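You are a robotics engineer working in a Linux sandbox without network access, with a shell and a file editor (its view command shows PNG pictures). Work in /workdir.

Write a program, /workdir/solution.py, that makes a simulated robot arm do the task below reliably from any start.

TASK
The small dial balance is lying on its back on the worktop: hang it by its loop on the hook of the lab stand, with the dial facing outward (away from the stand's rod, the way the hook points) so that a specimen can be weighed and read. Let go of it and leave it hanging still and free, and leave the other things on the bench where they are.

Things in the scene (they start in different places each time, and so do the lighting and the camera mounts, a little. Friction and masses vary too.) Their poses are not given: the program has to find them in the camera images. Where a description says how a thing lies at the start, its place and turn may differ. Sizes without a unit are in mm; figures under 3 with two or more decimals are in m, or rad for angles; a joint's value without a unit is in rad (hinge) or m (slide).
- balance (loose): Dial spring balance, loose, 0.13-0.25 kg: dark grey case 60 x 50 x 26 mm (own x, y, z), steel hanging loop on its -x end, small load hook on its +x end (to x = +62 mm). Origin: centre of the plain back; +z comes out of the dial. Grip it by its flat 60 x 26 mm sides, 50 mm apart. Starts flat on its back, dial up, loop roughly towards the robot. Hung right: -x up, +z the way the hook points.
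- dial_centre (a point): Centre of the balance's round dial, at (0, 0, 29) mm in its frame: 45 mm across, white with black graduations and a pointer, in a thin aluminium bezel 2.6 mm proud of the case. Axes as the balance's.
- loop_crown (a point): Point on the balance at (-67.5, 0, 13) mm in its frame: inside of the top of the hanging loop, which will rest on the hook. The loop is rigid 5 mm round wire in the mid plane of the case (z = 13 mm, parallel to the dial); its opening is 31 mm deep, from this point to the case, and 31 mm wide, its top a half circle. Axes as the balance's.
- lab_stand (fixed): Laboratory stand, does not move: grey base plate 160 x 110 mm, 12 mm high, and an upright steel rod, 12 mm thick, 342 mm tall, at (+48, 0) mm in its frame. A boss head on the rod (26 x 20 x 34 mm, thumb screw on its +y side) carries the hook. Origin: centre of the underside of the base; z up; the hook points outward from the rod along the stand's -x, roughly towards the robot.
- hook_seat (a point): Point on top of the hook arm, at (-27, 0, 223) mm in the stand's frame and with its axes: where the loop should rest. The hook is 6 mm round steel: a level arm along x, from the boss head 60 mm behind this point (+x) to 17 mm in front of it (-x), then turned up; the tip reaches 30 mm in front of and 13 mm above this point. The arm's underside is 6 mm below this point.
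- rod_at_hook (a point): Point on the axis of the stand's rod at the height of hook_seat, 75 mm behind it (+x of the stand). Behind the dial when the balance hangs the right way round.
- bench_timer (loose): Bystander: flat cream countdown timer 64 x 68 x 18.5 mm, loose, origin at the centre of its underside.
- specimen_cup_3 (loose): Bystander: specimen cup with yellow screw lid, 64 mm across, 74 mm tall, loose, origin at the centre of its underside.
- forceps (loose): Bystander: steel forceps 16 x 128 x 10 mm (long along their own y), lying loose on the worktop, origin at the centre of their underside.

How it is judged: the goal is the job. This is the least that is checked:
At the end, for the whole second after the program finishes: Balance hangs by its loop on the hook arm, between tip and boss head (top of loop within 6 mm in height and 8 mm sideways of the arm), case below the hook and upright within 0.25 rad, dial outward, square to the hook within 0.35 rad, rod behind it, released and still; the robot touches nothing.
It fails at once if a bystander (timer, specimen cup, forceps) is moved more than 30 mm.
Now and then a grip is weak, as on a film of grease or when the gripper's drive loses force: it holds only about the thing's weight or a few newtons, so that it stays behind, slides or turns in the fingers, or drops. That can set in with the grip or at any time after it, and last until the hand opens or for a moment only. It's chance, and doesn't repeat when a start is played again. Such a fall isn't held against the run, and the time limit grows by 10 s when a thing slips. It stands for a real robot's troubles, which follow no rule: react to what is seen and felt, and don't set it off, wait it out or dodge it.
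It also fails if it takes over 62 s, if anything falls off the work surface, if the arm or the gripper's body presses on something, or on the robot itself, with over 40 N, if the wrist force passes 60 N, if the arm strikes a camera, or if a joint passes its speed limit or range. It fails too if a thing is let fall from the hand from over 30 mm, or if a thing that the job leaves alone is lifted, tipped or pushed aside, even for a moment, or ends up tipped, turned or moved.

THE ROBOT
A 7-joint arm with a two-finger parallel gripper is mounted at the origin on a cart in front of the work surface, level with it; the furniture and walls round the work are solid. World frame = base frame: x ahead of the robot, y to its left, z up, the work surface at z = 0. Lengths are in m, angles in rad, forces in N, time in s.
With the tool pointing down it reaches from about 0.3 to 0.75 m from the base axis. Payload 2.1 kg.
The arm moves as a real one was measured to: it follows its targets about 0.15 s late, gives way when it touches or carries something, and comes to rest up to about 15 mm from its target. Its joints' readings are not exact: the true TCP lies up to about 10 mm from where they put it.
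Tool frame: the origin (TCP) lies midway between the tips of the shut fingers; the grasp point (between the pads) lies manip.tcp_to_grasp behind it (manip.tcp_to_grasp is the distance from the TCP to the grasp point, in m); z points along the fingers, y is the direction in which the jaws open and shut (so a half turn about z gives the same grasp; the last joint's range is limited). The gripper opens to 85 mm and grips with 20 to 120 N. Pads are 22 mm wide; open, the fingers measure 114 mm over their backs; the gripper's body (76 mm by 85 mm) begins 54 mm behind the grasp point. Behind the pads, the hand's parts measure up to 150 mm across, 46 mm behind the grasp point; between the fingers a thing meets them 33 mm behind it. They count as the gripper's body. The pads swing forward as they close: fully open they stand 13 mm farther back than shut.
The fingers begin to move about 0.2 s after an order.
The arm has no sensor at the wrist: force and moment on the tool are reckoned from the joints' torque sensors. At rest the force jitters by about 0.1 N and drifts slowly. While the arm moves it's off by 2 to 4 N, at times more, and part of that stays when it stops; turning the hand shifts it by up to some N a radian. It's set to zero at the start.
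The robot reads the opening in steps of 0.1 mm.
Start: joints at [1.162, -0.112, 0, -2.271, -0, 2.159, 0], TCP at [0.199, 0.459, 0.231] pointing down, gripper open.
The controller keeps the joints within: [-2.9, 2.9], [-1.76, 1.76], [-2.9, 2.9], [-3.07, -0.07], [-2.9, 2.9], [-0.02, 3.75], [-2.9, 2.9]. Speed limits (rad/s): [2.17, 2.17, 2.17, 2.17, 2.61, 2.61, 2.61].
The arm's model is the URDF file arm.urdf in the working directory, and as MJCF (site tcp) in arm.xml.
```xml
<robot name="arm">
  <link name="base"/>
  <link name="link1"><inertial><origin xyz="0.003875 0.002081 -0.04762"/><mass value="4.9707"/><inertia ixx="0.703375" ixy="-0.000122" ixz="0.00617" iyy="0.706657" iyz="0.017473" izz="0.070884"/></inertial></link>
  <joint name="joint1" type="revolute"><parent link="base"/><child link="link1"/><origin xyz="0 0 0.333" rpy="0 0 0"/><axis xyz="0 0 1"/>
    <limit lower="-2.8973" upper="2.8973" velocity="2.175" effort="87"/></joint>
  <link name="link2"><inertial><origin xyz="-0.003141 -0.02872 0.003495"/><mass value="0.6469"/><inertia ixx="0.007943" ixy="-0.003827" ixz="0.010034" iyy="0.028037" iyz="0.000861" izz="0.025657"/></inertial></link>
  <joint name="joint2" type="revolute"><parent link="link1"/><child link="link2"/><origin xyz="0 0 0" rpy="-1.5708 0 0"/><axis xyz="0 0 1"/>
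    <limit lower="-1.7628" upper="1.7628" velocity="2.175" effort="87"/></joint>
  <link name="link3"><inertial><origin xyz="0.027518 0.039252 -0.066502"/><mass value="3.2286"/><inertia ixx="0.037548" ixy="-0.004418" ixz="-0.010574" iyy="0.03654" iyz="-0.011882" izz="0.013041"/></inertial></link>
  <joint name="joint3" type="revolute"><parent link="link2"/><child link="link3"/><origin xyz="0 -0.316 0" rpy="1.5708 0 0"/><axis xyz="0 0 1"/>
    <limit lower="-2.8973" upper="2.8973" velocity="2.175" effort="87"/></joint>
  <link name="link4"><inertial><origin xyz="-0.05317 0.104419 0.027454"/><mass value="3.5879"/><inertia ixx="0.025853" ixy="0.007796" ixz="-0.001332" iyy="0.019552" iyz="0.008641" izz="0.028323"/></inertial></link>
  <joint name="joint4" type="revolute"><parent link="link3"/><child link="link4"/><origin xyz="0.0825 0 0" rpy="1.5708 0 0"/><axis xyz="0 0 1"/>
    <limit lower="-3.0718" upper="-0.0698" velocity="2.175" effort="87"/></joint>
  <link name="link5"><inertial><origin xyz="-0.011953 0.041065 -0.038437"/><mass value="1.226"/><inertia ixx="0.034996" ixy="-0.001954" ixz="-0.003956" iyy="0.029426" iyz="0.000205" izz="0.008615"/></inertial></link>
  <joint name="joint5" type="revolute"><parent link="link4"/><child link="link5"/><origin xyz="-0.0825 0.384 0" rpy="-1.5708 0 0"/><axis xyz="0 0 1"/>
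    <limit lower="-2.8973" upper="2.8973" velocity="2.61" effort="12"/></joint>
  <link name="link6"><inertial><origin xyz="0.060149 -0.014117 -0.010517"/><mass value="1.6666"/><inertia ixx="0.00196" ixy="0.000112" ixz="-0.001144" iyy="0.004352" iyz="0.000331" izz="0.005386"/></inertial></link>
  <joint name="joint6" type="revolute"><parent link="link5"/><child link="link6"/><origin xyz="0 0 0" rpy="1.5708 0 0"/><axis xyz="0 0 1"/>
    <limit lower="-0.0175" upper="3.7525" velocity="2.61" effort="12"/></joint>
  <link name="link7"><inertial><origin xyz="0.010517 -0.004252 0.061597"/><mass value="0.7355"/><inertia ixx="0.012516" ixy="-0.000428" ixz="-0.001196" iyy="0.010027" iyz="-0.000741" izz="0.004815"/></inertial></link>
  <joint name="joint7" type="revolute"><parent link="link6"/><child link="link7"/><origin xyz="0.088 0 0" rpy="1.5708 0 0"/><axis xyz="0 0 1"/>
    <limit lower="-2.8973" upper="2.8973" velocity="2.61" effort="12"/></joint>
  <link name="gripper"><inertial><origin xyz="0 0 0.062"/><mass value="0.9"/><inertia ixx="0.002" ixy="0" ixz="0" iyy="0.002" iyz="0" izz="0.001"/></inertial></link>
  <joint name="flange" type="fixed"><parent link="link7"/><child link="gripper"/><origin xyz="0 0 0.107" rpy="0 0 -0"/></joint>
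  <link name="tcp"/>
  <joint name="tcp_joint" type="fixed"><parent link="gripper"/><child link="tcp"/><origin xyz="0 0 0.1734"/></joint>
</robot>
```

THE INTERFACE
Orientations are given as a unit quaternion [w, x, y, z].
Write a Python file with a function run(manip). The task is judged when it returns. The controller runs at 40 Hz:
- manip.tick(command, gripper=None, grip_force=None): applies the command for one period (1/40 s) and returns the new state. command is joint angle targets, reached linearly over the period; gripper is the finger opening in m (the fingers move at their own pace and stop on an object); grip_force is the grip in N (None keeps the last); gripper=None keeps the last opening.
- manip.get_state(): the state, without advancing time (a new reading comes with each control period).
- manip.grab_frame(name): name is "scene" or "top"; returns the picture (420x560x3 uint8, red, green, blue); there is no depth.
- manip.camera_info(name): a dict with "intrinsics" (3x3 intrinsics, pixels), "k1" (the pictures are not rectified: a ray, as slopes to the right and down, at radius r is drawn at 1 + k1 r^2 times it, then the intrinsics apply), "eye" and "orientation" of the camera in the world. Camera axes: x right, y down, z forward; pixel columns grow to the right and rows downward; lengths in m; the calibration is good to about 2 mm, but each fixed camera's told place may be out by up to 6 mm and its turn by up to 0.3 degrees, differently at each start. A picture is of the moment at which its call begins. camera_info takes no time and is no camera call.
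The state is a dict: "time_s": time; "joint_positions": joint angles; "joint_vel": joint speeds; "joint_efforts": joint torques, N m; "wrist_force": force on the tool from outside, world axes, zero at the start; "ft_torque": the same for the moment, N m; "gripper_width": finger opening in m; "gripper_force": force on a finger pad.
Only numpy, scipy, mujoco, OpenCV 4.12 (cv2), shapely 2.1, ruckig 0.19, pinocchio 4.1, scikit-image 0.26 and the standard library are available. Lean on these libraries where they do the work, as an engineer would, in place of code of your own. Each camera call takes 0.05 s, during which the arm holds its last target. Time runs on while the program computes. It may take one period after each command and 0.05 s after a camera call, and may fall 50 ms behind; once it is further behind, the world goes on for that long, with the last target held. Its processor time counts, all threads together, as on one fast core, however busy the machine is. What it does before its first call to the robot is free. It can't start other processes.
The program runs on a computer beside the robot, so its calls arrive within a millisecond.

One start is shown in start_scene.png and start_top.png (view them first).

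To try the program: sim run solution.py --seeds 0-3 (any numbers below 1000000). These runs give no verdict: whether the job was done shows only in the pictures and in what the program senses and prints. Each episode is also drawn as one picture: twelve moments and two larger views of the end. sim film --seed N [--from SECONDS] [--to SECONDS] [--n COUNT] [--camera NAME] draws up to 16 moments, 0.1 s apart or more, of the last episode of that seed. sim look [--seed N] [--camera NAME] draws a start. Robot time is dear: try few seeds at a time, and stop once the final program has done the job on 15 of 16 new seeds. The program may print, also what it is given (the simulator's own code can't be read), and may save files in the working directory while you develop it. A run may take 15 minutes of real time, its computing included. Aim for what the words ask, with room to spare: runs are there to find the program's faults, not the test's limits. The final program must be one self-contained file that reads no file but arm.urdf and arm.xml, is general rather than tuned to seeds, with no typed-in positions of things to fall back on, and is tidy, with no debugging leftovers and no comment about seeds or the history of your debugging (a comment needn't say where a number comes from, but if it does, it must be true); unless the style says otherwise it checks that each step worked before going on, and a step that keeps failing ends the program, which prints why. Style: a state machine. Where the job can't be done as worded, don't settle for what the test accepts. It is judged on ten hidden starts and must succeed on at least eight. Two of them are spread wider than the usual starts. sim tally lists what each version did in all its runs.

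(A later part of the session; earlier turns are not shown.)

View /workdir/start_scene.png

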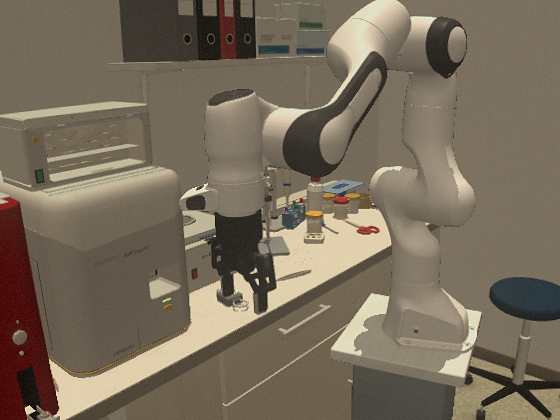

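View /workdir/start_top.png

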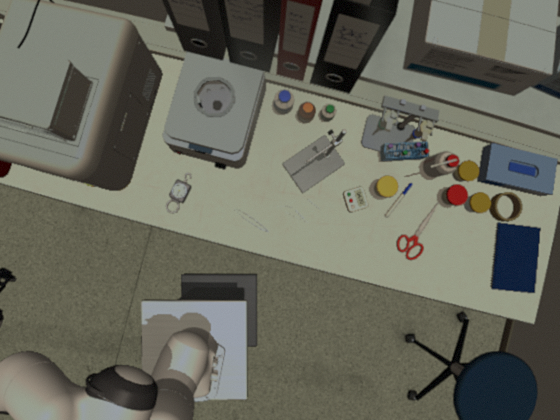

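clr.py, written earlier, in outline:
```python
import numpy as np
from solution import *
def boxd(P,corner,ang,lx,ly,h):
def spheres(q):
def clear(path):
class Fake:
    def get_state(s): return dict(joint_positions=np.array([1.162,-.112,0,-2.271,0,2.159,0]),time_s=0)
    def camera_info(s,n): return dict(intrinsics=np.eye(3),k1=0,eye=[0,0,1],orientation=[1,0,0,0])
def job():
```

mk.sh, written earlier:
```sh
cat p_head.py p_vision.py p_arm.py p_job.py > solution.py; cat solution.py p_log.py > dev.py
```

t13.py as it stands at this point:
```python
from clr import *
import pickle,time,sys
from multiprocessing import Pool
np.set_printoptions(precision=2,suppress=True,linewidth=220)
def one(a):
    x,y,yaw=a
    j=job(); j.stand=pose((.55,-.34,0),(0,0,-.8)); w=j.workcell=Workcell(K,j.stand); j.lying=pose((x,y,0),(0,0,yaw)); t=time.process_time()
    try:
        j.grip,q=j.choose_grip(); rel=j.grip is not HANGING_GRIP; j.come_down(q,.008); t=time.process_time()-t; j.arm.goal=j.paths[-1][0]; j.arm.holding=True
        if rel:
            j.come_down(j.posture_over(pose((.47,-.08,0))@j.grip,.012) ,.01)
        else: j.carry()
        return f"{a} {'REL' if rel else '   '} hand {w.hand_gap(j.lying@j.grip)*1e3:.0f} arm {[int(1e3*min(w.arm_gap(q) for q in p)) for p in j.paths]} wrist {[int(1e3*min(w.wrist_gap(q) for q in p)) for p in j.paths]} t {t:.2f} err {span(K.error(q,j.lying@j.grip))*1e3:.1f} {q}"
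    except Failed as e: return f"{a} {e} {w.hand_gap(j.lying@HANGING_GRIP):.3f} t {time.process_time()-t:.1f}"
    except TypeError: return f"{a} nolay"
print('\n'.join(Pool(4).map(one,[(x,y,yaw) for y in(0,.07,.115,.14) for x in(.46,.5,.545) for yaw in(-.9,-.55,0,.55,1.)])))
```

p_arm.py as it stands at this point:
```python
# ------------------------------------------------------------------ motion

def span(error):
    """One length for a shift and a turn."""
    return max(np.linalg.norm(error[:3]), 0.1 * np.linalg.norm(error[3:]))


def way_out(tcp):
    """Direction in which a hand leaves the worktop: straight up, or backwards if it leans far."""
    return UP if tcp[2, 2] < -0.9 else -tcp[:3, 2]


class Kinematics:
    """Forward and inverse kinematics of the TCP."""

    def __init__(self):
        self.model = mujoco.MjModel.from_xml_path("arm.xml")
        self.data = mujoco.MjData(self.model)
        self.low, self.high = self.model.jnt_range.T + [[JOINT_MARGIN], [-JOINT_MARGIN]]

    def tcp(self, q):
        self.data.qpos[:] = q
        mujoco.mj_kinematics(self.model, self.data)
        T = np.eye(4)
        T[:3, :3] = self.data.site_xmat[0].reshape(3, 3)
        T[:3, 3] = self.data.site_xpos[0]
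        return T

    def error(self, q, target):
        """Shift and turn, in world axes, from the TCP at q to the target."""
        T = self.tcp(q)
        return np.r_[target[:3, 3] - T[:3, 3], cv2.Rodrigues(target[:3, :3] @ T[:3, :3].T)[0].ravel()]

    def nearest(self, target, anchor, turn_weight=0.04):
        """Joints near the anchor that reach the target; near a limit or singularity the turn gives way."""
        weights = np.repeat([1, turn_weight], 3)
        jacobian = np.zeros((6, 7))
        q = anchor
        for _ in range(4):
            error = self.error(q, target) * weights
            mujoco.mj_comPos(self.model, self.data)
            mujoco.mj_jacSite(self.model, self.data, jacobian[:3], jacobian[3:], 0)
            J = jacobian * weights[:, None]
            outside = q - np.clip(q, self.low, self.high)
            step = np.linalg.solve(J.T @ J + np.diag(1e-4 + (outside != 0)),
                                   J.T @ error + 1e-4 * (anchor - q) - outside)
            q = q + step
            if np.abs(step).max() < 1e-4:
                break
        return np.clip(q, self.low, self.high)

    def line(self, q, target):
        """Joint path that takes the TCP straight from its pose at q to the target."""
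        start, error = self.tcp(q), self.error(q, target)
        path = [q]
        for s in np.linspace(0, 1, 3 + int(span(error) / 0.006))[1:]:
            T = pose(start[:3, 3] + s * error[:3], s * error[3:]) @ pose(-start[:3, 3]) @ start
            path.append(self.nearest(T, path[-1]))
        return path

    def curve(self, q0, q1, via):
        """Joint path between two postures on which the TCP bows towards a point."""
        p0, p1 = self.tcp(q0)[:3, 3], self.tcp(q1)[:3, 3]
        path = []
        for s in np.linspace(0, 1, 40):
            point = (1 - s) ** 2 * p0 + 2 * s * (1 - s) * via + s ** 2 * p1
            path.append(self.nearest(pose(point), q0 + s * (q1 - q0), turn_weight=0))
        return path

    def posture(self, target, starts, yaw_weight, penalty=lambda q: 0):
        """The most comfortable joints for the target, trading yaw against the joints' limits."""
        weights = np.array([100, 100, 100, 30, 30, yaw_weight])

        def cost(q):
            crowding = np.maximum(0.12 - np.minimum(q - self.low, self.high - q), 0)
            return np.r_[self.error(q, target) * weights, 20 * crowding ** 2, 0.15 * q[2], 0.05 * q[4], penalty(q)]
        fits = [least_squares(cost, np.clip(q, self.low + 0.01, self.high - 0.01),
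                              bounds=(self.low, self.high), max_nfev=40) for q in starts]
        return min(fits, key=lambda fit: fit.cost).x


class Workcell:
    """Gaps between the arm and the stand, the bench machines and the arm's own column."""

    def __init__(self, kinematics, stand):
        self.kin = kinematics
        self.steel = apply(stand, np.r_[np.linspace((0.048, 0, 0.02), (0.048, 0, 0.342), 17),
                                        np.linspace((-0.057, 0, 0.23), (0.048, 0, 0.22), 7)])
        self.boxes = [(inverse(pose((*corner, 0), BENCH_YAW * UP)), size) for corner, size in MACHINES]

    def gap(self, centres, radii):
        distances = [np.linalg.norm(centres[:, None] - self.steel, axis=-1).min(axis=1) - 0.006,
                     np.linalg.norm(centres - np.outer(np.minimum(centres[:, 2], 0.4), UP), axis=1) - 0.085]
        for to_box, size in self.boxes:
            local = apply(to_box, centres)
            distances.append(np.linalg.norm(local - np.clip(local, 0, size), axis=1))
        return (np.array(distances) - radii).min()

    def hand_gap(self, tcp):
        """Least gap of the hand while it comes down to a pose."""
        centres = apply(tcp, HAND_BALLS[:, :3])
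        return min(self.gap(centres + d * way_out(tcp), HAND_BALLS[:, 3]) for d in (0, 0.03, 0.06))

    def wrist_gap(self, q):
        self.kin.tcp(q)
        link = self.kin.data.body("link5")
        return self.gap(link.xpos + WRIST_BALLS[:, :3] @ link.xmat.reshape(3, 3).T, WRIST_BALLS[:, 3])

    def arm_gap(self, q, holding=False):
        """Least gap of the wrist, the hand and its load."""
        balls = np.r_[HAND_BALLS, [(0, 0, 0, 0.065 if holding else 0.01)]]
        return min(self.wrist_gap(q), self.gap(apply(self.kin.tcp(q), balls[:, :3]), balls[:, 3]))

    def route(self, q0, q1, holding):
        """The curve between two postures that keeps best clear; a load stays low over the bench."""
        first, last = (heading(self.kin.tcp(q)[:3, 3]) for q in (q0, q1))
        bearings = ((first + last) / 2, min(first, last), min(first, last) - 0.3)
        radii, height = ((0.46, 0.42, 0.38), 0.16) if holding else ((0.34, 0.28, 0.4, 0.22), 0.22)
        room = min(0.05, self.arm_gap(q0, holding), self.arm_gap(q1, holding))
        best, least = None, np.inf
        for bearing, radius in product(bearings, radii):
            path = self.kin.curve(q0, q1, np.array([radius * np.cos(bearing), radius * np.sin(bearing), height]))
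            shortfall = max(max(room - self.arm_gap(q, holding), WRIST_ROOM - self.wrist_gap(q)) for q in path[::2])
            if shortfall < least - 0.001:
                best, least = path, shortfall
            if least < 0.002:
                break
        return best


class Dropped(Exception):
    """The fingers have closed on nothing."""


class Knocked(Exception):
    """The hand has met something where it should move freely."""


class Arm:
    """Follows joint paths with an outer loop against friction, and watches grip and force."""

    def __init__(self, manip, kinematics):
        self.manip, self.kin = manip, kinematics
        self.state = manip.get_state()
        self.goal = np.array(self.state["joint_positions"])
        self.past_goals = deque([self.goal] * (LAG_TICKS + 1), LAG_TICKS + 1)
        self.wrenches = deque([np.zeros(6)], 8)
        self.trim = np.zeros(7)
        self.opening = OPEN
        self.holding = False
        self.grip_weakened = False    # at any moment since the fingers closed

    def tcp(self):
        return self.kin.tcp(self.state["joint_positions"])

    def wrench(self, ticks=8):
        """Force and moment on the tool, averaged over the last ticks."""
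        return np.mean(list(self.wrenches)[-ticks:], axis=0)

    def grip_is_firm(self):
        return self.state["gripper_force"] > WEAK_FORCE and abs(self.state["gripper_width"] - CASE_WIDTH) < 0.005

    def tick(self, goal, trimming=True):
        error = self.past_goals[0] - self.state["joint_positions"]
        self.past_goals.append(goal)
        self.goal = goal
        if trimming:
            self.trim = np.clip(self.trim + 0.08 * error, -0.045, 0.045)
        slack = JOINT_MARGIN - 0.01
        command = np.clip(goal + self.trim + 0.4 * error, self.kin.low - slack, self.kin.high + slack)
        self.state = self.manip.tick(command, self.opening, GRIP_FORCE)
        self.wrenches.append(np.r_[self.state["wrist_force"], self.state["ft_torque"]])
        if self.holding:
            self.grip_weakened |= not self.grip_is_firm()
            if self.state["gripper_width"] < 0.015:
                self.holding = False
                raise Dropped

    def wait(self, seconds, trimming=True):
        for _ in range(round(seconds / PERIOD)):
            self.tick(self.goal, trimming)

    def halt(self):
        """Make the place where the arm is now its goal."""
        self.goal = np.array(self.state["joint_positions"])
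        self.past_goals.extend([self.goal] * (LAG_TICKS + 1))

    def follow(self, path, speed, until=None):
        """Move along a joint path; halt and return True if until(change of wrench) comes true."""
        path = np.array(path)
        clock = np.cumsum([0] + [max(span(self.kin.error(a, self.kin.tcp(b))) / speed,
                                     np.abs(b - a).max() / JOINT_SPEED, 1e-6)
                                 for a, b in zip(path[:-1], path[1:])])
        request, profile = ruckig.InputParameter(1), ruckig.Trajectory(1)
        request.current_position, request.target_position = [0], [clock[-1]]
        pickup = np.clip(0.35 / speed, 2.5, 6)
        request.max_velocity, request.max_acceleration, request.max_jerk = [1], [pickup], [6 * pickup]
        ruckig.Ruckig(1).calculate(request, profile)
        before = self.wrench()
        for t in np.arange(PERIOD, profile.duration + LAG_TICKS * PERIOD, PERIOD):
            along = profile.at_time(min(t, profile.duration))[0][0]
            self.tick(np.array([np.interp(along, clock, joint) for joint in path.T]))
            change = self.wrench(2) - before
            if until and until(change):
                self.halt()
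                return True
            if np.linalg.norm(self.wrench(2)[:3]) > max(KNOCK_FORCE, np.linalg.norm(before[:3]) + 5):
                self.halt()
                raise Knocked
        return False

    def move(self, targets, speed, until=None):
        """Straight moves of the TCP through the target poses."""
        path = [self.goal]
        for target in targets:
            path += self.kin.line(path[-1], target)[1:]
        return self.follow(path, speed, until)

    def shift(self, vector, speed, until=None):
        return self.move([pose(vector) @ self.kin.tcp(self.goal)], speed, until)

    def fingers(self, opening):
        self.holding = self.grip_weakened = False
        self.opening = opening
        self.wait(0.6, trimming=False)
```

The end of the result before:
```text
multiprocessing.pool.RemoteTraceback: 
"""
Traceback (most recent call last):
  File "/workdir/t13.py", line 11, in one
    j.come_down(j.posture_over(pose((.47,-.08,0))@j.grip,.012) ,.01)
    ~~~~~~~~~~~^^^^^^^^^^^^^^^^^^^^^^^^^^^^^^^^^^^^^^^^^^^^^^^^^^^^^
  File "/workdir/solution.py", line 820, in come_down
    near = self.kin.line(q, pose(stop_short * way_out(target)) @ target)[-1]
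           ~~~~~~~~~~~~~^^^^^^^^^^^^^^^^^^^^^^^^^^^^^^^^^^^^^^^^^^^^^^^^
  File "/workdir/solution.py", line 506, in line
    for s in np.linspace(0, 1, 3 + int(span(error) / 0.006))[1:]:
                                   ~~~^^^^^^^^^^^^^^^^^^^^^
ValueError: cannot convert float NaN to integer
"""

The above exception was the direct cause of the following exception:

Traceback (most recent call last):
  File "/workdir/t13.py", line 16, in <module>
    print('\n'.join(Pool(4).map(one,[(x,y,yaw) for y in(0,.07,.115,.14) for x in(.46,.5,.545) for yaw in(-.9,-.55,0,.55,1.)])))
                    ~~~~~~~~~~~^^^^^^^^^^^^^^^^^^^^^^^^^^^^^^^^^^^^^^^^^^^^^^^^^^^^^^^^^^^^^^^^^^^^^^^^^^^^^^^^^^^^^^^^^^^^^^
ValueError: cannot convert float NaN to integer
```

```bash
cd /workdir && python3 - <<'E'
s=open('t13.py').read()
s=s.replace("j.come_down(j.posture_over(pose((.47,-.08,0))@j.grip,.012) ,.01)","j.come_down(next(x for x in (j.posture_over(pose((.47,-.08,0),(0,0,yw))@j.grip,.012) for yw in(0,.5,-.5,1,-1)) if x is not None) ,.01)")
open('t13.py','w').write(s)
E
python3 t13.py
```

```text
Traceback (most recent call last):
  File "/workdir/t13.py", line 16, in <module>
    print('\n'.join(Pool(4).map(one,[(x,y,yaw) for y in(0,.07,.115,.14) for x in(.46,.5,.545) for yaw in(-.9,-.55,0,.55,1.)])))
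          ~~~~~~~~~^^^^^^^^^^^^^^^^^^^^^^^^^^^^^^^^^^^^^^^^^^^^^^^^^^^^^^^^^^^^^^^^^^^^^^^^^^^^^^^^^^^^^^^^^^^^^^^^^^^^^^^^^^^
TypeError: sequence item 45: expected str instance, NoneType found
```

```bash
cd /workdir && sed -i 's/except TypeError: return f"{a} nolay"/except StopIteration: return f"{a} nolay {j.grip[:3,:3].ravel()} {q}"/' t13.py; python3 t13.py
```

```text
(0.46, 0, -0.9)     hand 88 arm [70, 88, 58] wrist [76, 105, 58] t 0.14 err 0.0 [-0.02  0.26  0.   -2.55 -1.21  2.85  2.05]
(0.46, 0, -0.55)     hand 102 arm [51, 89, 59] wrist [51, 89, 59] t 0.16 err 0.0 [-0.07  0.28 -0.03 -2.54 -1.51  3.    1.94]
(0.46, 0, 0)     hand 105 arm [70, 104, 58] wrist [76, 119, 58] t 0.09 err 0.0 [-0.01  0.29  0.01 -2.76  0.01  3.41 -0.01]
(0.46, 0, 0.55)     hand 83 arm [57, 83, 54] wrist [106, 102, 71] t 0.13 err 0.0 [ 0.03  0.28  0.07 -2.54  1.51  3.01 -1.94]
(0.46, 0, 1.0)     hand 64 arm [59, 63, 53] wrist [126, 121, 71] t 0.20 err 0.0 [ 0.05  0.27 -0.05 -2.54  1.14  2.8  -2.09]
(0.5, 0, -0.9)     hand 49 arm [48, 49, 49] wrist [104, 138, 66] t 0.09 err 0.0 [ 0.02  0.33 -0.02 -2.44 -1.08  2.84  1.92]
(0.5, 0, -0.55)     hand 64 arm [64, 63, 63] wrist [74, 121, 67] t 0.11 err 0.0 [-0.03  0.34 -0.06 -2.46 -1.31  3.    1.76]
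(0.5, 0, 0)     hand 66 arm [56, 65, 53] wrist [101, 140, 66] t 0.08 err 0.0 [-0.    0.34  0.   -2.64  0.    3.34 -0.  ]
(0.5, 0, 0.55)     hand 44 arm [44, 44, 41] wrist [92, 88, 73] t 0.16 err 0.0 [ 0.03  0.34  0.06 -2.46  1.31  3.   -1.76]
(0.5, 0, 1.0)     hand 25 arm [25, 25, 25] wrist [112, 112, 73] t 0.15 err 0.0 [-0.03  0.33  0.01 -2.43  1.01  2.8  -1.97]
(0.545, 0, -0.9) REL hand 12 arm [11, 11, 11, 82] wrist [99, 129, 77, 95] t 0.14 err 0.0 [ 0.05  0.39 -0.01 -2.32 -1.19  2.76  2.06]
(0.545, 0, -0.55)     hand 20 arm [20, 20, 20] wrist [108, 150, 74] t 0.12 err 0.0 [ 0.01  0.41 -0.08 -2.35 -1.08  2.99  1.55]
(0.545, 0, 0)     hand 22 arm [22, 22, 22] wrist [106, 106, 72] t 0.10 err 0.0 [ 0.    0.41  0.   -2.5   0.02  3.26 -0.02]
(0.545, 0, 0.55) REL hand 6 arm [5, 5, 5, 82] wrist [100, 103, 92, 95] t 0.12 err 0.0 [ 0.01  0.39  0.04 -2.34  1.51  2.94 -1.98]
(0.545, 0, 1.0) the hand cannot reach the balance where it lies -0.019 t 0.0
(0.46, 0.07, -0.9)     hand 48 arm [48, 48, 48] wrist [85, 120, 55] t 0.15 err 0.0 [ 0.15  0.28  0.02 -2.52 -1.08  2.79  2.09]
(0.46, 0.07, -0.55)     hand 56 arm [53, 55, 55] wrist [55, 99, 55] t 0.11 err 0.0 [ 0.13  0.28 -0.04 -2.54 -1.35  2.94  1.96]
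(0.46, 0.07, 0)     hand 70 arm [67, 69, 58] wrist [92, 138, 58] t 0.10 err 0.0 [ 0.31  0.3  -0.06 -2.73  0.3   3.39 -0.04]
(0.46, 0.07, 0.55)     hand 92 arm [49, 88, 55] wrist [49, 88, 55] t 0.15 err 0.0 [-0.37  0.34  0.27 -2.67 -0.77  3.33  0.1 ]
(0.46, 0.07, 1.0)     hand 81 arm [60, 57, 54] wrist [73, 57, 68] t 0.17 err 0.0 [ 0.17  0.27  0.01 -2.53  1.23  2.87 -2.01]
(0.5, 0.07, -0.9)     hand 18 arm [18, 18, 18] wrist [98, 99, 62] t 0.11 err 0.0 [ 0.17  0.34 -0.01 -2.41 -0.98  2.77  1.98]
(0.5, 0.07, -0.55)     hand 46 arm [44, 45, 45] wrist [97, 130, 63] t 0.19 err 0.0 [ 0.15  0.34 -0.06 -2.44 -1.19  2.94  1.8 ]
(0.5, 0.07, 0)     hand 58 arm [51, 58, 58] wrist [104, 100, 64] t 0.10 err 0.0 [ 0.32  0.36 -0.09 -2.62  0.28  3.32 -0.05]
(0.5, 0.07, 0.55)     hand 61 arm [53, 61, 57] wrist [97, 136, 62] t 0.27 err 0.0 [-0.45  0.4   0.41 -2.58 -0.46  3.25 -0.17]
(0.5, 0.07, 1.0)     hand 42 arm [42, 42, 42] wrist [60, 50, 60] t 0.33 err 0.0 [-0.21  0.35  0.35 -2.46  0.89  2.94 -1.76]
(0.545, 0.07, -0.9) REL hand 25 arm [23, 24, 24, 72] wrist [42, 42, 42, 157] t 0.36 err 0.0 [ 0.04  0.41  0.1  -2.27 -0.43  2.73  1.41]
(0.545, 0.07, -0.55)     hand 33 arm [31, 32, 32] wrist [108, 108, 70] t 0.26 err 0.0 [ 0.17  0.41 -0.08 -2.33 -1.    2.93  1.62]
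(0.545, 0.07, 0)     hand 40 arm [39, 39, 39] wrist [74, 71, 69] t 0.15 err 0.0 [ 0.31  0.42 -0.13 -2.48  0.12  3.24  0.07]
(0.545, 0.07, 0.55)     hand 18 arm [17, 17, 17] wrist [53, 50, 53] t 0.27 err 0.0 [-0.28  0.44  0.41 -2.45  0.37  3.17 -0.86]
(0.545, 0.07, 1.0) REL hand 2 arm [2, 2, 2, 82] wrist [68, 66, 68, 95] t 0.12 err 0.0 [ 0.03  0.4   0.06 -2.32  1.18  2.78 -2.03]
(0.46, 0.115, -0.9) REL hand 29 arm [29, 29, 29, 55] wrist [70, 70, 70, 150] t 0.19 err 0.0 [ 0.25  0.28 -0.   -2.48  0.    2.76  1.14]
(0.46, 0.115, -0.55)     hand 13 arm [13, 13, 13] wrist [80, 111, 53] t 0.10 err 0.0 [ 0.25  0.29 -0.05 -2.52 -1.23  2.9   1.96]
(0.46, 0.115, 0)     hand 32 arm [35, 31, 35] wrist [103, 128, 58] t 0.13 err 0.0 [ 0.53  0.33 -0.12 -2.69  0.51  3.36 -0.09]
(0.46, 0.115, 0.55)     hand 54 arm [52, 52, 52] wrist [55, 98, 52] t 0.11 err 0.0 [-0.13  0.34  0.17 -2.67 -0.62  3.34  0.1 ]
(0.46, 0.115, 1.0)     hand 74 arm [58, 51, 54] wrist [63, 51, 63] t 0.25 err 0.0 [-0.41  0.35  0.66 -2.58  0.85  3.09 -1.65]
(0.5, 0.115, -0.9) REL hand 26 arm [-4, 25, 25, 37] wrist [38, 39, 39, 141] t 0.47 err 0.0 [-0.57  0.52  0.71 -2.27 -0.37  2.56  1.3 ]
(0.5, 0.115, -0.55) REL hand 17 arm [-45, 17, 17, 15] wrist [6, 44, 44, 132] t 0.52 err 0.0 [-0.75  0.74  0.91 -2.09 -0.51  2.26  1.02]
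(0.5, 0.115, 0)     hand 15 arm [16, 15, 16] wrist [99, 94, 62] t 0.14 err 0.0 [ 0.54  0.38 -0.19 -2.58  0.38  3.29 -0.01]
(0.5, 0.115, 0.55)     hand 37 arm [36, 36, 36] wrist [100, 136, 60] t 0.13 err 0.0 [-0.24  0.4   0.31 -2.57 -0.43  3.26 -0.08]
(0.5, 0.115, 1.0)     hand 53 arm [51, 50, 51] wrist [51, 50, 51] t 0.43 err 0.0 [-0.44  0.42  0.62 -2.5   0.46  3.07 -1.35]
(0.545, 0.115, -0.9) REL hand 15 arm [-45, 14, 14, 37] wrist [14, 43, 42, 141] t 0.48 err 0.0 [-0.72  0.74  0.88 -2.08 -0.65  2.39  1.46]
(0.545, 0.115, -0.55) REL hand 3 arm [-50, 2, 2, 37] wrist [-13, 44, 38, 141] t 0.47 err 0.0 [-0.79  0.86  1.   -2.02 -0.81  2.24  1.22]
(0.545, 0.115, 0) REL hand 7 arm [7, 6, 8, 82] wrist [72, 72, 72, 95] t 0.11 err 0.0 [ 0.47  0.45 -0.12 -2.51  0.42  3.4  -0.06]
(0.545, 0.115, 0.55)     hand 26 arm [25, 25, 25] wrist [62, 62, 62] t 0.16 err 0.0 [-0.19  0.45  0.35 -2.44  0.02  3.19 -0.47]
(0.545, 0.115, 1.0) REL hand 13 arm [13, 13, 13, 82] wrist [51, 50, 51, 95] t 0.29 err 0.0 [-0.62  0.54  0.74 -2.41  0.38  3.08 -1.38]
(0.46, 0.14, -0.9) nolay [ 0.9   0.   -0.43  0.   -1.   -0.   -0.43  0.   -0.9 ] [-0.68  0.59  0.79 -2.25 -0.06  2.42  1.02]
(0.46, 0.14, -0.55) nolay [ 0.9   0.   -0.43  0.   -1.   -0.   -0.43  0.   -0.9 ] [-0.82  0.83  0.99 -2.1  -0.48  2.17  1.03]
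(0.46, 0.14, 0)     hand 14 arm [15, 13, 15] wrist [111, 129, 57] t 0.11 err 0.0 [ 0.67  0.34 -0.18 -2.65  0.59  3.33 -0.09]
(0.46, 0.14, 0.55)     hand 37 arm [36, 36, 36] wrist [67, 107, 51] t 0.11 err 0.0 [-0.02  0.34  0.14 -2.66 -0.52  3.34  0.09]
(0.46, 0.14, 1.0)     hand 56 arm [53, 51, 53] wrist [61, 51, 61] t 0.27 err 0.0 [-0.36  0.36  0.67 -2.58  0.81  3.12 -1.56]
(0.5, 0.14, -0.9) nolay [ 0.9   0.   -0.43  0.   -1.   -0.   -0.43  0.   -0.9 ] [-0.7   0.72  0.83 -2.09 -0.2   2.34  1.11]
(0.5, 0.14, -0.55) the hand cannot reach the balance where it lies -0.020 t 0.0
(0.5, 0.14, 0) REL hand -0 arm [16, 3, 16, 90] wrist [23, 75, 78, 163] t 0.30 err 0.0 [ 0.15  0.35  0.09 -2.38 -2.43  2.9   2.62]
(0.5, 0.14, 0.55)     hand 13 arm [12, 12, 12] wrist [110, 127, 59] t 0.12 err 0.0 [-0.12  0.4   0.27 -2.56 -0.38  3.27 -0.06]
(0.5, 0.14, 1.0)     hand 31 arm [31, 31, 31] wrist [49, 49, 49] t 0.39 err 0.0 [-0.39  0.43  0.61 -2.5   0.38  3.09 -1.23]
(0.545, 0.14, -0.9) REL hand -4 arm [-50, -3, -3, 15] wrist [-8, 47, 42, 132] t 0.45 err 0.0 [-0.8   0.92  1.   -1.98 -0.66  2.26  1.44]
(0.545, 0.14, -0.55) the hand cannot reach the balance where it lies -0.030 t 0.0
(0.545, 0.14, 0) the hand cannot reach the balance where it lies -0.020 t 0.0
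(0.545, 0.14, 0.55) REL hand 7 arm [5, 6, 6, 82] wrist [95, 130, 70, 95] t 0.13 err 0.0 [-0.15  0.47  0.21 -2.46 -0.62  3.36  0.1 ]
(0.545, 0.14, 1.0)     hand 17 arm [16, 16, 16] wrist [46, 46, 46] t 0.47 err 0.0 [-0.46  0.53  0.6  -2.37 -0.06  3.02 -0.9 ]
```

```bash
cd /workdir && python3 - <<'E'
s=open('p_arm.py').read()
a=s.index('    def route('); b=s.index('class Dropped')
s=s[:a]+'''    def route(self, q0, q1, holding):
        """A curve between two postures that keeps clear; a load stays low over the bench."""
        middle = (self.kin.tcp(q0)[:3, 3] + self.kin.tcp(q1)[:3, 3])[:2]
        radii, height = ((0.46, 0.42, 0.38), 0.16) if holding else ((0.34, 0.28, 0.4, 0.22), 0.22)
        room = min(0.05, self.arm_gap(q0, holding), self.arm_gap(q1, holding))
        best, least = None, np.inf
        for swing, radius in product((0, -0.3, -0.6), radii):
            path = self.kin.curve(q0, q1, np.r_[radius * middle / np.linalg.norm(middle), height], swing)
            shortfall = room - min(self.arm_gap(q, holding) for q in path[1::2])
            if shortfall < least - 0.001:
                best, least = path, shortfall
            if least < 0.002:
                break
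        return best


'''+s[b:]
s=s.replace('''    def curve(self, q0, q1, via):
        """Joint path between two postures on which the TCP bows towards a point."""''','''    def curve(self, q0, q1, via, swing):
        """Joint path between two postures; the TCP bows towards a point and joint 1 swings aside."""''')
s=s.replace('''turn_weight=0))
''','''turn_weight=0))
            path[-1][0] += 4 * s * (1 - s) * swing
''')
open('p_arm.py','w').write(s)
E
sh mk.sh; python3 t13.py | awk 'NR>25' | cut -c1-190
```

```text
(0.545, 0.07, -0.9) REL hand 25 arm [24, 24, 24, 72] wrist [42, 42, 42, 157] t 0.25 err 0.0 [ 0.04  0.41  0.1  -2.27 -0.43  2.73  1.41]
(0.545, 0.07, -0.55)     hand 33 arm [32, 32, 32] wrist [108, 108, 70] t 0.18 err 0.0 [ 0.17  0.41 -0.08 -2.33 -1.    2.93  1.62]
(0.545, 0.07, 0)     hand 40 arm [39, 39, 39] wrist [74, 71, 69] t 0.14 err 0.0 [ 0.31  0.42 -0.13 -2.48  0.12  3.24  0.07]
(0.545, 0.07, 0.55)     hand 18 arm [17, 17, 17] wrist [53, 50, 53] t 0.22 err 0.0 [-0.28  0.44  0.41 -2.45  0.37  3.17 -0.86]
(0.545, 0.07, 1.0) REL hand 2 arm [2, 2, 2, 82] wrist [68, 66, 68, 95] t 0.11 err 0.0 [ 0.03  0.4   0.06 -2.32  1.18  2.78 -2.03]
(0.46, 0.115, -0.9) REL hand 29 arm [27, 29, 29, 55] wrist [70, 70, 70, 150] t 0.15 err 0.0 [ 0.25  0.28 -0.   -2.48  0.    2.76  1.14]
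(0.46, 0.115, -0.55)     hand 13 arm [13, 13, 13] wrist [80, 111, 53] t 0.10 err 0.0 [ 0.25  0.29 -0.05 -2.52 -1.23  2.9   1.96]
(0.46, 0.115, 0)     hand 32 arm [35, 31, 35] wrist [103, 128, 58] t 0.11 err 0.0 [ 0.53  0.33 -0.12 -2.69  0.51  3.36 -0.09]
(0.46, 0.115, 0.55)     hand 54 arm [52, 52, 52] wrist [54, 98, 52] t 0.10 err 0.0 [-0.13  0.34  0.17 -2.67 -0.62  3.34  0.1 ]
(0.46, 0.115, 1.0)     hand 74 arm [58, 51, 54] wrist [63, 51, 63] t 0.26 err 0.0 [-0.41  0.35  0.66 -2.58  0.85  3.09 -1.65]
(0.5, 0.115, -0.9) REL hand 26 arm [25, 25, 25, 37] wrist [39, 39, 39, 141] t 0.43 err 0.0 [-0.57  0.52  0.71 -2.27 -0.37  2.56  1.3 ]
(0.5, 0.115, -0.55) REL hand 17 arm [0, 17, 17, 15] wrist [44, 44, 29, 132] t 0.44 err 0.0 [-0.75  0.74  0.91 -2.09 -0.51  2.26  1.02]
(0.5, 0.115, 0)     hand 15 arm [16, 15, 16] wrist [99, 94, 63] t 0.11 err 0.0 [ 0.54  0.38 -0.19 -2.58  0.38  3.29 -0.01]
(0.5, 0.115, 0.55)     hand 37 arm [36, 36, 36] wrist [100, 136, 60] t 0.13 err 0.0 [-0.24  0.4   0.31 -2.57 -0.43  3.26 -0.08]
(0.5, 0.115, 1.0)     hand 53 arm [38, 50, 51] wrist [51, 50, 51] t 0.40 err 0.0 [-0.44  0.42  0.62 -2.5   0.46  3.07 -1.35]
(0.545, 0.115, -0.9) REL hand 15 arm [2, 14, 14, 37] wrist [43, 43, 29, 141] t 0.42 err 0.0 [-0.72  0.74  0.88 -2.08 -0.65  2.39  1.46]
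(0.545, 0.115, -0.55) REL hand 3 arm [-14, 2, 2, 37] wrist [42, 44, 21, 141] t 0.41 err 0.0 [-0.79  0.86  1.   -2.02 -0.81  2.24  1.22]
(0.545, 0.115, 0) REL hand 7 arm [7, 6, 8, 82] wrist [72, 72, 72, 95] t 0.11 err 0.0 [ 0.47  0.45 -0.12 -2.51  0.42  3.4  -0.06]
(0.545, 0.115, 0.55)     hand 26 arm [25, 25, 25] wrist [62, 62, 62] t 0.16 err 0.0 [-0.19  0.45  0.35 -2.44  0.02  3.19 -0.47]
(0.545, 0.115, 1.0) REL hand 13 arm [13, 13, 13, 82] wrist [51, 50, 51, 95] t 0.34 err 0.0 [-0.62  0.54  0.74 -2.41  0.38  3.08 -1.38]
(0.46, 0.14, -0.9) nolay [ 0.9   0.   -0.43  0.   -1.   -0.   -0.43  0.   -0.9 ] [-0.68  0.59  0.79 -2.25 -0.06  2.42  1.02]
(0.46, 0.14, -0.55) nolay [ 0.9   0.   -0.43  0.   -1.   -0.   -0.43  0.   -0.9 ] [-0.82  0.83  0.99 -2.1  -0.48  2.17  1.03]
(0.46, 0.14, 0)     hand 14 arm [15, 13, 15] wrist [111, 129, 58] t 0.11 err 0.0 [ 0.67  0.34 -0.18 -2.65  0.59  3.33 -0.09]
(0.46, 0.14, 0.55)     hand 37 arm [36, 36, 36] wrist [67, 107, 51] t 0.12 err 0.0 [-0.02  0.34  0.14 -2.66 -0.52  3.34  0.09]
(0.46, 0.14, 1.0)     hand 56 arm [53, 51, 53] wrist [61, 51, 61] t 0.28 err 0.0 [-0.36  0.36  0.67 -2.58  0.81  3.12 -1.56]
(0.5, 0.14, -0.9) nolay [ 0.9   0.   -0.43  0.   -1.   -0.   -0.43  0.   -0.9 ] [-0.7   0.72  0.83 -2.09 -0.2   2.34  1.11]
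(0.5, 0.14, -0.55) the hand cannot reach the balance where it lies -0.020 t 0.0
(0.5, 0.14, 0) REL hand -0 arm [16, 3, 16, 90] wrist [18, 75, 78, 163] t 0.12 err 0.0 [ 0.15  0.35  0.09 -2.38 -2.43  2.9   2.62]
(0.5, 0.14, 0.55)     hand 13 arm [12, 12, 12] wrist [110, 127, 59] t 0.12 err 0.0 [-0.12  0.4   0.27 -2.56 -0.38  3.27 -0.06]
(0.5, 0.14, 1.0)     hand 31 arm [31, 31, 31] wrist [49, 49, 49] t 0.33 err 0.0 [-0.39  0.43  0.61 -2.5   0.38  3.09 -1.23]
(0.545, 0.14, -0.9) REL hand -4 arm [-12, -3, -3, 15] wrist [34, 47, 19, 132] t 0.43 err 0.0 [-0.8   0.92  1.   -1.98 -0.66  2.26  1.44]
(0.545, 0.14, -0.55) the hand cannot reach the balance where it lies -0.030 t 0.0
(0.545, 0.14, 0) the hand cannot reach the balance where it lies -0.020 t 0.0
(0.545, 0.14, 0.55) REL hand 7 arm [6, 6, 6, 82] wrist [96, 130, 69, 95] t 0.11 err 0.0 [-0.15  0.47  0.21 -2.46 -0.62  3.36  0.1 ]
(0.545, 0.14, 1.0)     hand 17 arm [16, 16, 16] wrist [46, 46, 46] t 0.33 err 0.0 [-0.46  0.53  0.6  -2.37 -0.06  3.02 -0.9 ]
```

```bash
cd /workdir && cat > t14.py <<'E'
from clr import *
np.set_printoptions(precision=2,suppress=True,linewidth=220)
for x,y,yaw in((.484,.116,-.589),(.5,.115,-.55)):
    j=job(); j.stand=pose((.55,-.34,0),(0,0,-.8)); w=j.workcell=Workcell(K,j.stand); j.lying=pose((x,y,0),(0,0,yaw))
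    j.grip,q=j.choose_grip(); q0=j.arm.goal; j.come_down(q,.008); q1=j.paths[0][-1]; print(q,j.grip[:3,2],w.hand_gap(j.lying@HANGING_GRIP))
    m=(K.tcp(q0)[:2,3]+K.tcp(q1)[:2,3]); m/=np.linalg.norm(m)
    for sw in(0,-.3,-.6,-.9):
        for r in(.4,.34,.28,.22):
            print(sw,r,[int(1e3*w.arm_gap(a)) for a in K.curve(q0,q1,np.r_[r*m,.22],sw)[1::2]])
E
python3 t14.py
```

```text
[-0.73  0.66  0.86 -2.16 -0.42  2.33  1.01] [-0.3  -0.   -0.96] 0.00481892514375833
0 0.4 [211, 208, 206, 192, 173, 154, 134, 114, 92, 70, 47, 24, 1, -21, -27, -50, -49, -16, 3, 21]
0 0.34 [210, 206, 203, 201, 184, 166, 147, 126, 104, 82, 58, 35, 11, -12, -27, -50, -46, -12, 7, 21]
0 0.28 [210, 204, 200, 197, 195, 178, 159, 138, 116, 93, 69, 44, 19, -2, -27, -50, -43, -10, 10, 21]
0 0.22 [209, 202, 197, 194, 192, 189, 170, 149, 127, 103, 78, 53, 28, 5, -25, -50, -40, -8, 14, 21]
-0.3 0.4 [211, 184, 145, 110, 78, 51, 26, 3, -16, -4, -22, -37, -27, -12, -2, 10, 18, 25, 30, 21]
-0.3 0.34 [210, 189, 152, 120, 91, 64, 40, 18, 0, 4, -16, -35, -23, -13, -2, 12, 22, 28, 34, 21]
-0.3 0.28 [210, 194, 160, 130, 103, 78, 54, 33, 15, 14, -9, -26, -24, -14, 0, 15, 25, 30, 37, 21]
-0.3 0.22 [209, 199, 168, 141, 115, 91, 68, 46, 31, 20, -6, -30, -26, -10, 5, 19, 29, 32, 38, 21]
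-0.6 0.4 [211, 142, 84, 36, -2, -12, -9, 5, 32, 51, 50, 54, 59, 64, 69, 71, 70, 65, 57, 21]
-0.6 0.34 [210, 148, 92, 47, 10, -7, 0, 7, 29, 50, 53, 55, 61, 66, 70, 72, 71, 67, 58, 21]
-0.6 0.28 [210, 153, 101, 58, 24, 4, 10, 10, 25, 48, 56, 58, 63, 68, 73, 75, 73, 68, 59, 21]
-0.6 0.22 [209, 158, 109, 69, 37, 17, 20, 9, 23, 42, 58, 60, 66, 72, 76, 78, 76, 70, 60, 21]
-0.9 0.4 [197, 103, 29, -26, -4, 40, 74, 87, 107, 128, 122, 111, 100, 89, 78, 67, 58, 55, 57, 21]
-0.9 0.34 [199, 108, 37, -15, 4, 37, 78, 87, 104, 124, 142, 131, 119, 107, 94, 81, 69, 62, 60, 21]
-0.9 0.28 [200, 113, 46, -3, 12, 35, 79, 86, 102, 121, 139, 152, 139, 125, 110, 95, 80, 69, 63, 21]
-0.9 0.22 [202, 119, 55, 7, 19, 35, 73, 86, 99, 118, 137, 153, 142, 133, 123, 105, 88, 74, 65, 21]
[-0.75  0.74  0.91 -2.09 -0.51  2.26  1.02] [-0.3  -0.   -0.96] 0.0022875533891606077
0 0.4 [212, 209, 208, 192, 174, 154, 134, 112, 89, 66, 42, 18, -6, -30, -37, -50, -50, -21, 0, 17]
0 0.34 [211, 207, 204, 202, 185, 166, 146, 125, 102, 78, 54, 29, 3, -22, -37, -50, -50, -20, 3, 17]
0 0.28 [210, 205, 201, 199, 196, 178, 159, 137, 114, 90, 64, 38, 12, -13, -36, -50, -50, -18, 6, 17]
0 0.22 [209, 203, 198, 196, 195, 190, 171, 149, 125, 100, 74, 48, 21, -1, -33, -50, -49, -16, 10, 17]
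-0.3 0.4 [212, 184, 145, 110, 78, 49, 23, 0, -20, -11, -29, -42, -35, -19, -11, 2, 12, 23, 27, 17]
-0.3 0.34 [211, 189, 153, 120, 91, 63, 38, 15, -5, -3, -23, -46, -31, -23, -11, 4, 15, 25, 30, 17]
-0.3 0.28 [210, 194, 161, 131, 103, 77, 53, 30, 10, 8, -16, -37, -34, -24, -8, 7, 18, 27, 34, 17]
-0.3 0.22 [209, 199, 169, 141, 115, 91, 67, 44, 25, 13, -15, -40, -38, -20, -4, 11, 21, 29, 37, 17]
-0.6 0.4 [212, 143, 84, 35, -3, -17, -15, 0, 26, 43, 43, 48, 55, 63, 68, 72, 70, 62, 53, 17]
-0.6 0.34 [211, 148, 92, 47, 9, -12, -6, 0, 21, 42, 45, 49, 56, 63, 69, 73, 73, 66, 55, 17]
-0.6 0.28 [210, 153, 101, 58, 23, 0, 4, 1, 17, 38, 47, 50, 57, 65, 71, 74, 75, 71, 58, 17]
-0.6 0.22 [209, 159, 110, 69, 36, 13, 15, 0, 15, 32, 49, 53, 60, 67, 74, 77, 76, 72, 60, 17]
-0.9 0.4 [197, 103, 28, -27, -7, 36, 69, 83, 104, 126, 118, 106, 95, 82, 70, 58, 48, 43, 44, 17]
-0.9 0.34 [199, 108, 37, -16, 0, 33, 72, 81, 100, 121, 137, 126, 113, 100, 86, 71, 59, 50, 46, 17]
-0.9 0.28 [201, 114, 46, -4, 8, 30, 72, 80, 96, 117, 137, 147, 133, 118, 102, 85, 70, 58, 49, 17]
-0.9 0.22 [202, 119, 55, 7, 15, 29, 66, 78, 93, 113, 134, 150, 135, 125, 115, 96, 78, 63, 52, 17]
```

```bash
cd /workdir && python3 - <<'E'
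s=open('p_arm.py').read()
s=s.replace("the TCP bows towards a point and joint 1 swings aside.","the TCP bows towards a point, the arm swings right and back.")
s=s.replace("path[-1][0] += 4 * s * (1 - s) * swing","path[-1][:2] -= 4 * s * (1 - s) * swing * np.array([1, 0.6])")
s=s.replace("product((0, -0.3, -0.6), radii)","product((0, 0.3, 0.6), radii)")
open('p_arm.py','w').write(s)
E
sed -i 's/(0,-.3,-.6,-.9)/(.3,.6)/' t14.py; sh mk.sh; python3 t14.py; python3 t13.py | grep REL | cut -c1-190;  python3 t10.py 2>&1 | head -12
```

```text
[-0.73  0.66  0.86 -2.16 -0.42  2.33  1.01] [-0.3  -0.   -0.96] 0.00481892514375833
0.3 0.4 [210, 188, 155, 126, 102, 81, 62, 43, 27, 19, 1, -9, -7, -2, 8, 14, 20, 25, 33, 21]
0.3 0.34 [210, 193, 162, 135, 111, 89, 69, 48, 30, 22, 13, 3, -4, 2, 9, 18, 24, 27, 35, 21]
0.3 0.28 [209, 198, 169, 144, 120, 98, 76, 55, 36, 29, 26, 8, 1, 5, 11, 22, 27, 29, 36, 21]
0.3 0.22 [208, 199, 176, 152, 130, 107, 85, 62, 45, 40, 31, 15, 4, 6, 16, 22, 30, 32, 38, 21]
0.6 0.4 [209, 158, 114, 76, 54, 43, 42, 38, 48, 70, 91, 109, 105, 92, 81, 72, 65, 60, 55, 21]
0.6 0.34 [209, 163, 123, 89, 71, 58, 56, 57, 63, 79, 99, 112, 106, 92, 82, 73, 67, 62, 56, 21]
0.6 0.28 [208, 167, 132, 101, 89, 74, 72, 77, 79, 92, 106, 114, 106, 93, 83, 75, 69, 63, 57, 21]
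0.6 0.22 [207, 172, 140, 114, 106, 91, 88, 93, 96, 100, 108, 115, 105, 94, 85, 78, 71, 65, 58, 21]
[-0.75  0.74  0.91 -2.09 -0.51  2.26  1.02] [-0.3  -0.   -0.96] 0.0022875533891606077
0.3 0.4 [211, 189, 155, 126, 102, 80, 59, 41, 23, 14, -6, -19, -14, -9, 0, 8, 13, 22, 30, 17]
0.3 0.34 [210, 194, 162, 135, 111, 88, 66, 45, 24, 14, 5, -5, -14, -3, 0, 11, 16, 23, 33, 17]
0.3 0.28 [209, 198, 170, 144, 120, 97, 74, 51, 30, 20, 18, -2, -8, -3, 3, 13, 19, 25, 36, 17]
0.3 0.22 [208, 200, 177, 153, 130, 107, 83, 59, 38, 31, 22, 4, -7, -3, 7, 13, 22, 27, 37, 17]
0.6 0.4 [210, 158, 113, 75, 52, 40, 39, 35, 48, 71, 93, 108, 99, 86, 77, 71, 66, 60, 52, 17]
0.6 0.34 [209, 163, 122, 87, 70, 56, 53, 54, 61, 79, 100, 108, 98, 86, 77, 71, 67, 63, 55, 17]
0.6 0.28 [208, 168, 132, 100, 87, 72, 68, 74, 77, 91, 100, 109, 97, 86, 78, 72, 68, 65, 58, 17]
0.6 0.22 [207, 172, 141, 113, 104, 89, 85, 87, 89, 93, 102, 108, 96, 86, 79, 74, 70, 66, 60, 17]
(0.545, 0, -0.9) REL hand 12 arm [11, 11, 11, 82] wrist [99, 129, 77, 95] t 0.12 err 0.0 [ 0.05  0.39 -0.01 -2.32 -1.19  2.76  2.06]
(0.545, 0, 0.55) REL hand 6 arm [5, 5, 5, 82] wrist [100, 103, 92, 95] t 0.10 err 0.0 [ 0.01  0.39  0.04 -2.34  1.51  2.94 -1.98]
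(0.545, 0.07, -0.9) REL hand 25 arm [24, 24, 24, 72] wrist [42, 42, 42, 157] t 0.26 err 0.0 [ 0.04  0.41  0.1  -2.27 -0.43  2.73  1.41]
(0.545, 0.07, 1.0) REL hand 2 arm [2, 2, 2, 82] wrist [68, 66, 68, 95] t 0.12 err 0.0 [ 0.03  0.4   0.06 -2.32  1.18  2.78 -2.03]
(0.46, 0.115, -0.9) REL hand 29 arm [27, 29, 29, 55] wrist [70, 70, 70, 150] t 0.15 err 0.0 [ 0.25  0.28 -0.   -2.48  0.    2.76  1.14]
(0.5, 0.115, -0.9) REL hand 26 arm [25, 25, 25, 37] wrist [39, 39, 39, 141] t 0.27 err 0.0 [-0.57  0.52  0.71 -2.27 -0.37  2.56  1.3 ]
(0.5, 0.115, -0.55) REL hand 17 arm [17, 17, 17, 15] wrist [44, 44, 29, 132] t 0.37 err 0.0 [-0.75  0.74  0.91 -2.09 -0.51  2.26  1.02]
(0.545, 0.115, -0.9) REL hand 15 arm [14, 14, 14, 37] wrist [43, 43, 29, 141] t 0.41 err 0.0 [-0.72  0.74  0.88 -2.08 -0.65  2.39  1.46]
(0.545, 0.115, -0.55) REL hand 3 arm [2, 2, 2, 37] wrist [44, 44, 21, 141] t 0.42 err 0.0 [-0.79  0.86  1.   -2.02 -0.81  2.24  1.22]
(0.545, 0.115, 0) REL hand 7 arm [7, 6, 8, 82] wrist [72, 72, 72, 95] t 0.11 err 0.0 [ 0.47  0.45 -0.12 -2.51  0.42  3.4  -0.06]
(0.545, 0.115, 1.0) REL hand 13 arm [13, 13, 13, 82] wrist [51, 50, 51, 95] t 0.31 err 0.0 [-0.62  0.54  0.74 -2.41  0.38  3.08 -1.38]
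(0.5, 0.14, 0) REL hand -0 arm [16, 3, 16, 90] wrist [18, 75, 78, 163] t 0.12 err 0.0 [ 0.15  0.35  0.09 -2.38 -2.43  2.9   2.62]
(0.545, 0.14, -0.9) REL hand -4 arm [-3, -3, -3, 15] wrist [47, 47, 19, 132] t 0.42 err 0.0 [-0.8   0.92  1.   -1.98 -0.66  2.26  1.44]
(0.545, 0.14, 0.55) REL hand 7 arm [6, 6, 6, 82] wrist [96, 130, 69, 95] t 0.13 err 0.0 [-0.15  0.47  0.21 -2.46 -0.62  3.36  0.1 ]
208 the hand cannot reach the balance where it lies
[(0.4, 0.86, '220'), (0.4, 0.88, '245'), (0.4, 0.9, '273'), (0.41, 0.88, '261'), (0.53, 0.91, '219')] [(0.05, 0.73, '230'), (0.09, 0.73, '265'), (0.32, 0.75, '226'), (0.11, 0.76, '106'), (0.15, 0.76, '258')] [0.   0.13 0.15]
[0.92, 0.93, 0.93, 0.93, 0.93, 0.93, 0.93, 0.94, 0.94, 0.94, 0.94, 0.94, 0.94, 0.94, 0.95, 0.95, 0.95, 0.95]
data/d_0.488_-0.257.pkl (array([ 0.44, -0.23]), np.float64(1.85))
data/d_0.533_-0.274.pkl (array([ 0.52, -0.25]), np.float64(2.12))
data/d_0.543_-0.302.pkl (array([ 0.47, -0.06]), np.float64(1.22))
data/d_0.545_-0.360.pkl None
data/d_0.559_-0.343.pkl (array([ 0.47, -0.06]), np.float64(1.21))
data/d_0.563_-0.364.pkl None
data/r_0.511_-0.416.pkl (array([ 0.47, -0.  ]), np.float64(-0.23))
data/t_0.546_-0.340.pkl (array([0.49, 0.05]), np.float64(0.18))
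data/u_0.564_-0.306.pkl None
```

```bash
cd /workdir && python3 - <<'E'
s=open('p_arm.py').read()
s=s.replace("""        room = min(0.05, self.arm_gap(q0, holding), self.arm_gap(q1, holding))
""","""        ramp = np.linspace(0, 0.08, 20)    # the gap asked for grows away from a tight end
        room = np.minimum(self.arm_gap(q0, holding) + ramp, self.arm_gap(q1, holding) + ramp[::-1]).clip(max=0.045)
""")
s=s.replace("shortfall = room - min(self.arm_gap(q, holding) for q in path[1::2])","shortfall = np.max(room - [self.arm_gap(q, holding) for q in path[::2]])")
s=s.replace("np.linspace(0, 1, 40):\n            point","np.linspace(0, 1, 39):\n            point")
s=s.replace("if shortfall < least - 0.001:","if shortfall < least - 0.003:").replace("if least < 0.002:","if least < 0.005:")
open('p_arm.py','w').write(s)
E
sh mk.sh; python3 t13.py | grep REL | cut -c1-150
cat > t15.py <<'E'
from clr import *
import pickle,time
D=pickle.load(open('det.pkl','rb')); oc=Kinematics.curve; log={}
def curve(s,q0,q1,via,sw):
    p=oc(s,q0,q1,via,sw); log[id(p)]=(sw,round(np.hypot(*via[:2]),2)); keep.append(p); return p
Kinematics.curve=curve; keep=[]; orr=Workcell.route; R=[]
def route(s,*a): p=orr(s,*a); R.append((a[2],)+log[id(p)]); return p
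Workcell.route=route; T=[]; G=[]
for n,S,B,sc in D:
    j=job(); j.stand=S; j.workcell=Workcell(K,S); j.lying=B; t=time.process_time()
    try:
        j.grip,q=j.choose_grip(); j.come_down(q,.008); j.arm.goal=j.paths[-1][0]; j.grip=HANGING_GRIP; j.arm.holding=True; j.carry(); j.arm.holding=False; j.travel(PARKED,.4)
        T.append(time.process_time()-t); G.append([min(j.workcell.wrist_gap(q) for q in p) for p in j.paths])
    except Failed as e: print(n,e)
print(Counter(R),np.percentile(T,[50,100]),np.min(G,0))
E
python3 t15.py
```

```text
(0.545, 0, -0.9) REL hand 12 arm [11, 11, 11, 82] wrist [99, 129, 65, 95] t 0.14 err 0.0 [ 0.05  0.39 -0.01 -2.32 -1.19  2.76  2.06]
(0.545, 0, 0.55) REL hand 6 arm [5, 5, 5, 82] wrist [103, 103, 86, 95] t 0.16 err 0.0 [ 0.01  0.39  0.04 -2.34  1.51  2.94 -1.98]
(0.545, 0.07, -0.9) REL hand 25 arm [24, 24, 24, 72] wrist [42, 42, 42, 157] t 0.29 err 0.0 [ 0.04  0.41  0.1  -2.27 -0.43  2.73  1.41]
(0.545, 0.07, 1.0) REL hand 2 arm [2, 2, 2, 82] wrist [68, 66, 68, 95] t 0.16 err 0.0 [ 0.03  0.4   0.06 -2.32  1.18  2.78 -2.03]
(0.46, 0.115, -0.9) REL hand 29 arm [29, 29, 29, 55] wrist [70, 70, 70, 150] t 0.18 err 0.0 [ 0.25  0.28 -0.   -2.48  0.    2.76  1.14]
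(0.5, 0.115, -0.9) REL hand 26 arm [25, 25, 25, 37] wrist [39, 39, 39, 141] t 0.30 err 0.0 [-0.57  0.52  0.71 -2.27 -0.37  2.56  1.3 ]
(0.5, 0.115, -0.55) REL hand 17 arm [17, 17, 17, 15] wrist [44, 44, 44, 132] t 0.42 err 0.0 [-0.75  0.74  0.91 -2.09 -0.51  2.26  1.02]
(0.545, 0.115, -0.9) REL hand 15 arm [14, 14, 14, 37] wrist [43, 43, 29, 141] t 0.38 err 0.0 [-0.72  0.74  0.88 -2.08 -0.65  2.39  1.46]
(0.545, 0.115, -0.55) REL hand 3 arm [2, 2, 2, 37] wrist [44, 44, 21, 141] t 0.30 err 0.0 [-0.79  0.86  1.   -2.02 -0.81  2.24  1.22]
(0.545, 0.115, 0) REL hand 7 arm [8, 6, 8, 82] wrist [72, 72, 72, 95] t 0.14 err 0.0 [ 0.47  0.45 -0.12 -2.51  0.42  3.4  -0.06]
(0.545, 0.115, 1.0) REL hand 13 arm [13, 13, 13, 82] wrist [51, 50, 51, 95] t 0.35 err 0.0 [-0.62  0.54  0.74 -2.41  0.38  3.08 -1.38]
(0.5, 0.14, 0) REL hand -0 arm [16, 3, 16, 90] wrist [18, 75, 78, 163] t 0.31 err 0.0 [ 0.15  0.35  0.09 -2.38 -2.43  2.9   2.62]
(0.545, 0.14, -0.9) REL hand -4 arm [-3, -3, -3, 15] wrist [47, 47, 19, 132] t 0.43 err 0.0 [-0.8   0.92  1.   -1.98 -0.66  2.26  1.44]
(0.545, 0.14, 0.55) REL hand 7 arm [6, 6, 6, 82] wrist [96, 130, 69, 95] t 0.14 err 0.0 [-0.15  0.47  0.21 -2.46 -0.62  3.36  0.1 ]
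208 the hand cannot reach the balance where it lies
Counter({(False, 0, np.float64(0.4)): 80, (False, 0, np.float64(0.34)): 71, (True, 0, np.float64(0.42)): 53, (True, 0, np.float64(0.46)): 25, (False, 0, np.float64(0.28)): 22, (True, 0, np.float64(0.38)): 15, (False, 0, np.float64(0.22)): 10, (False, 0.3, np.float64(0.34)): 3}) [0.39598234 0.64869433] [ 0.04132643  0.05084452  0.02704734 -0.0140055 ]
```

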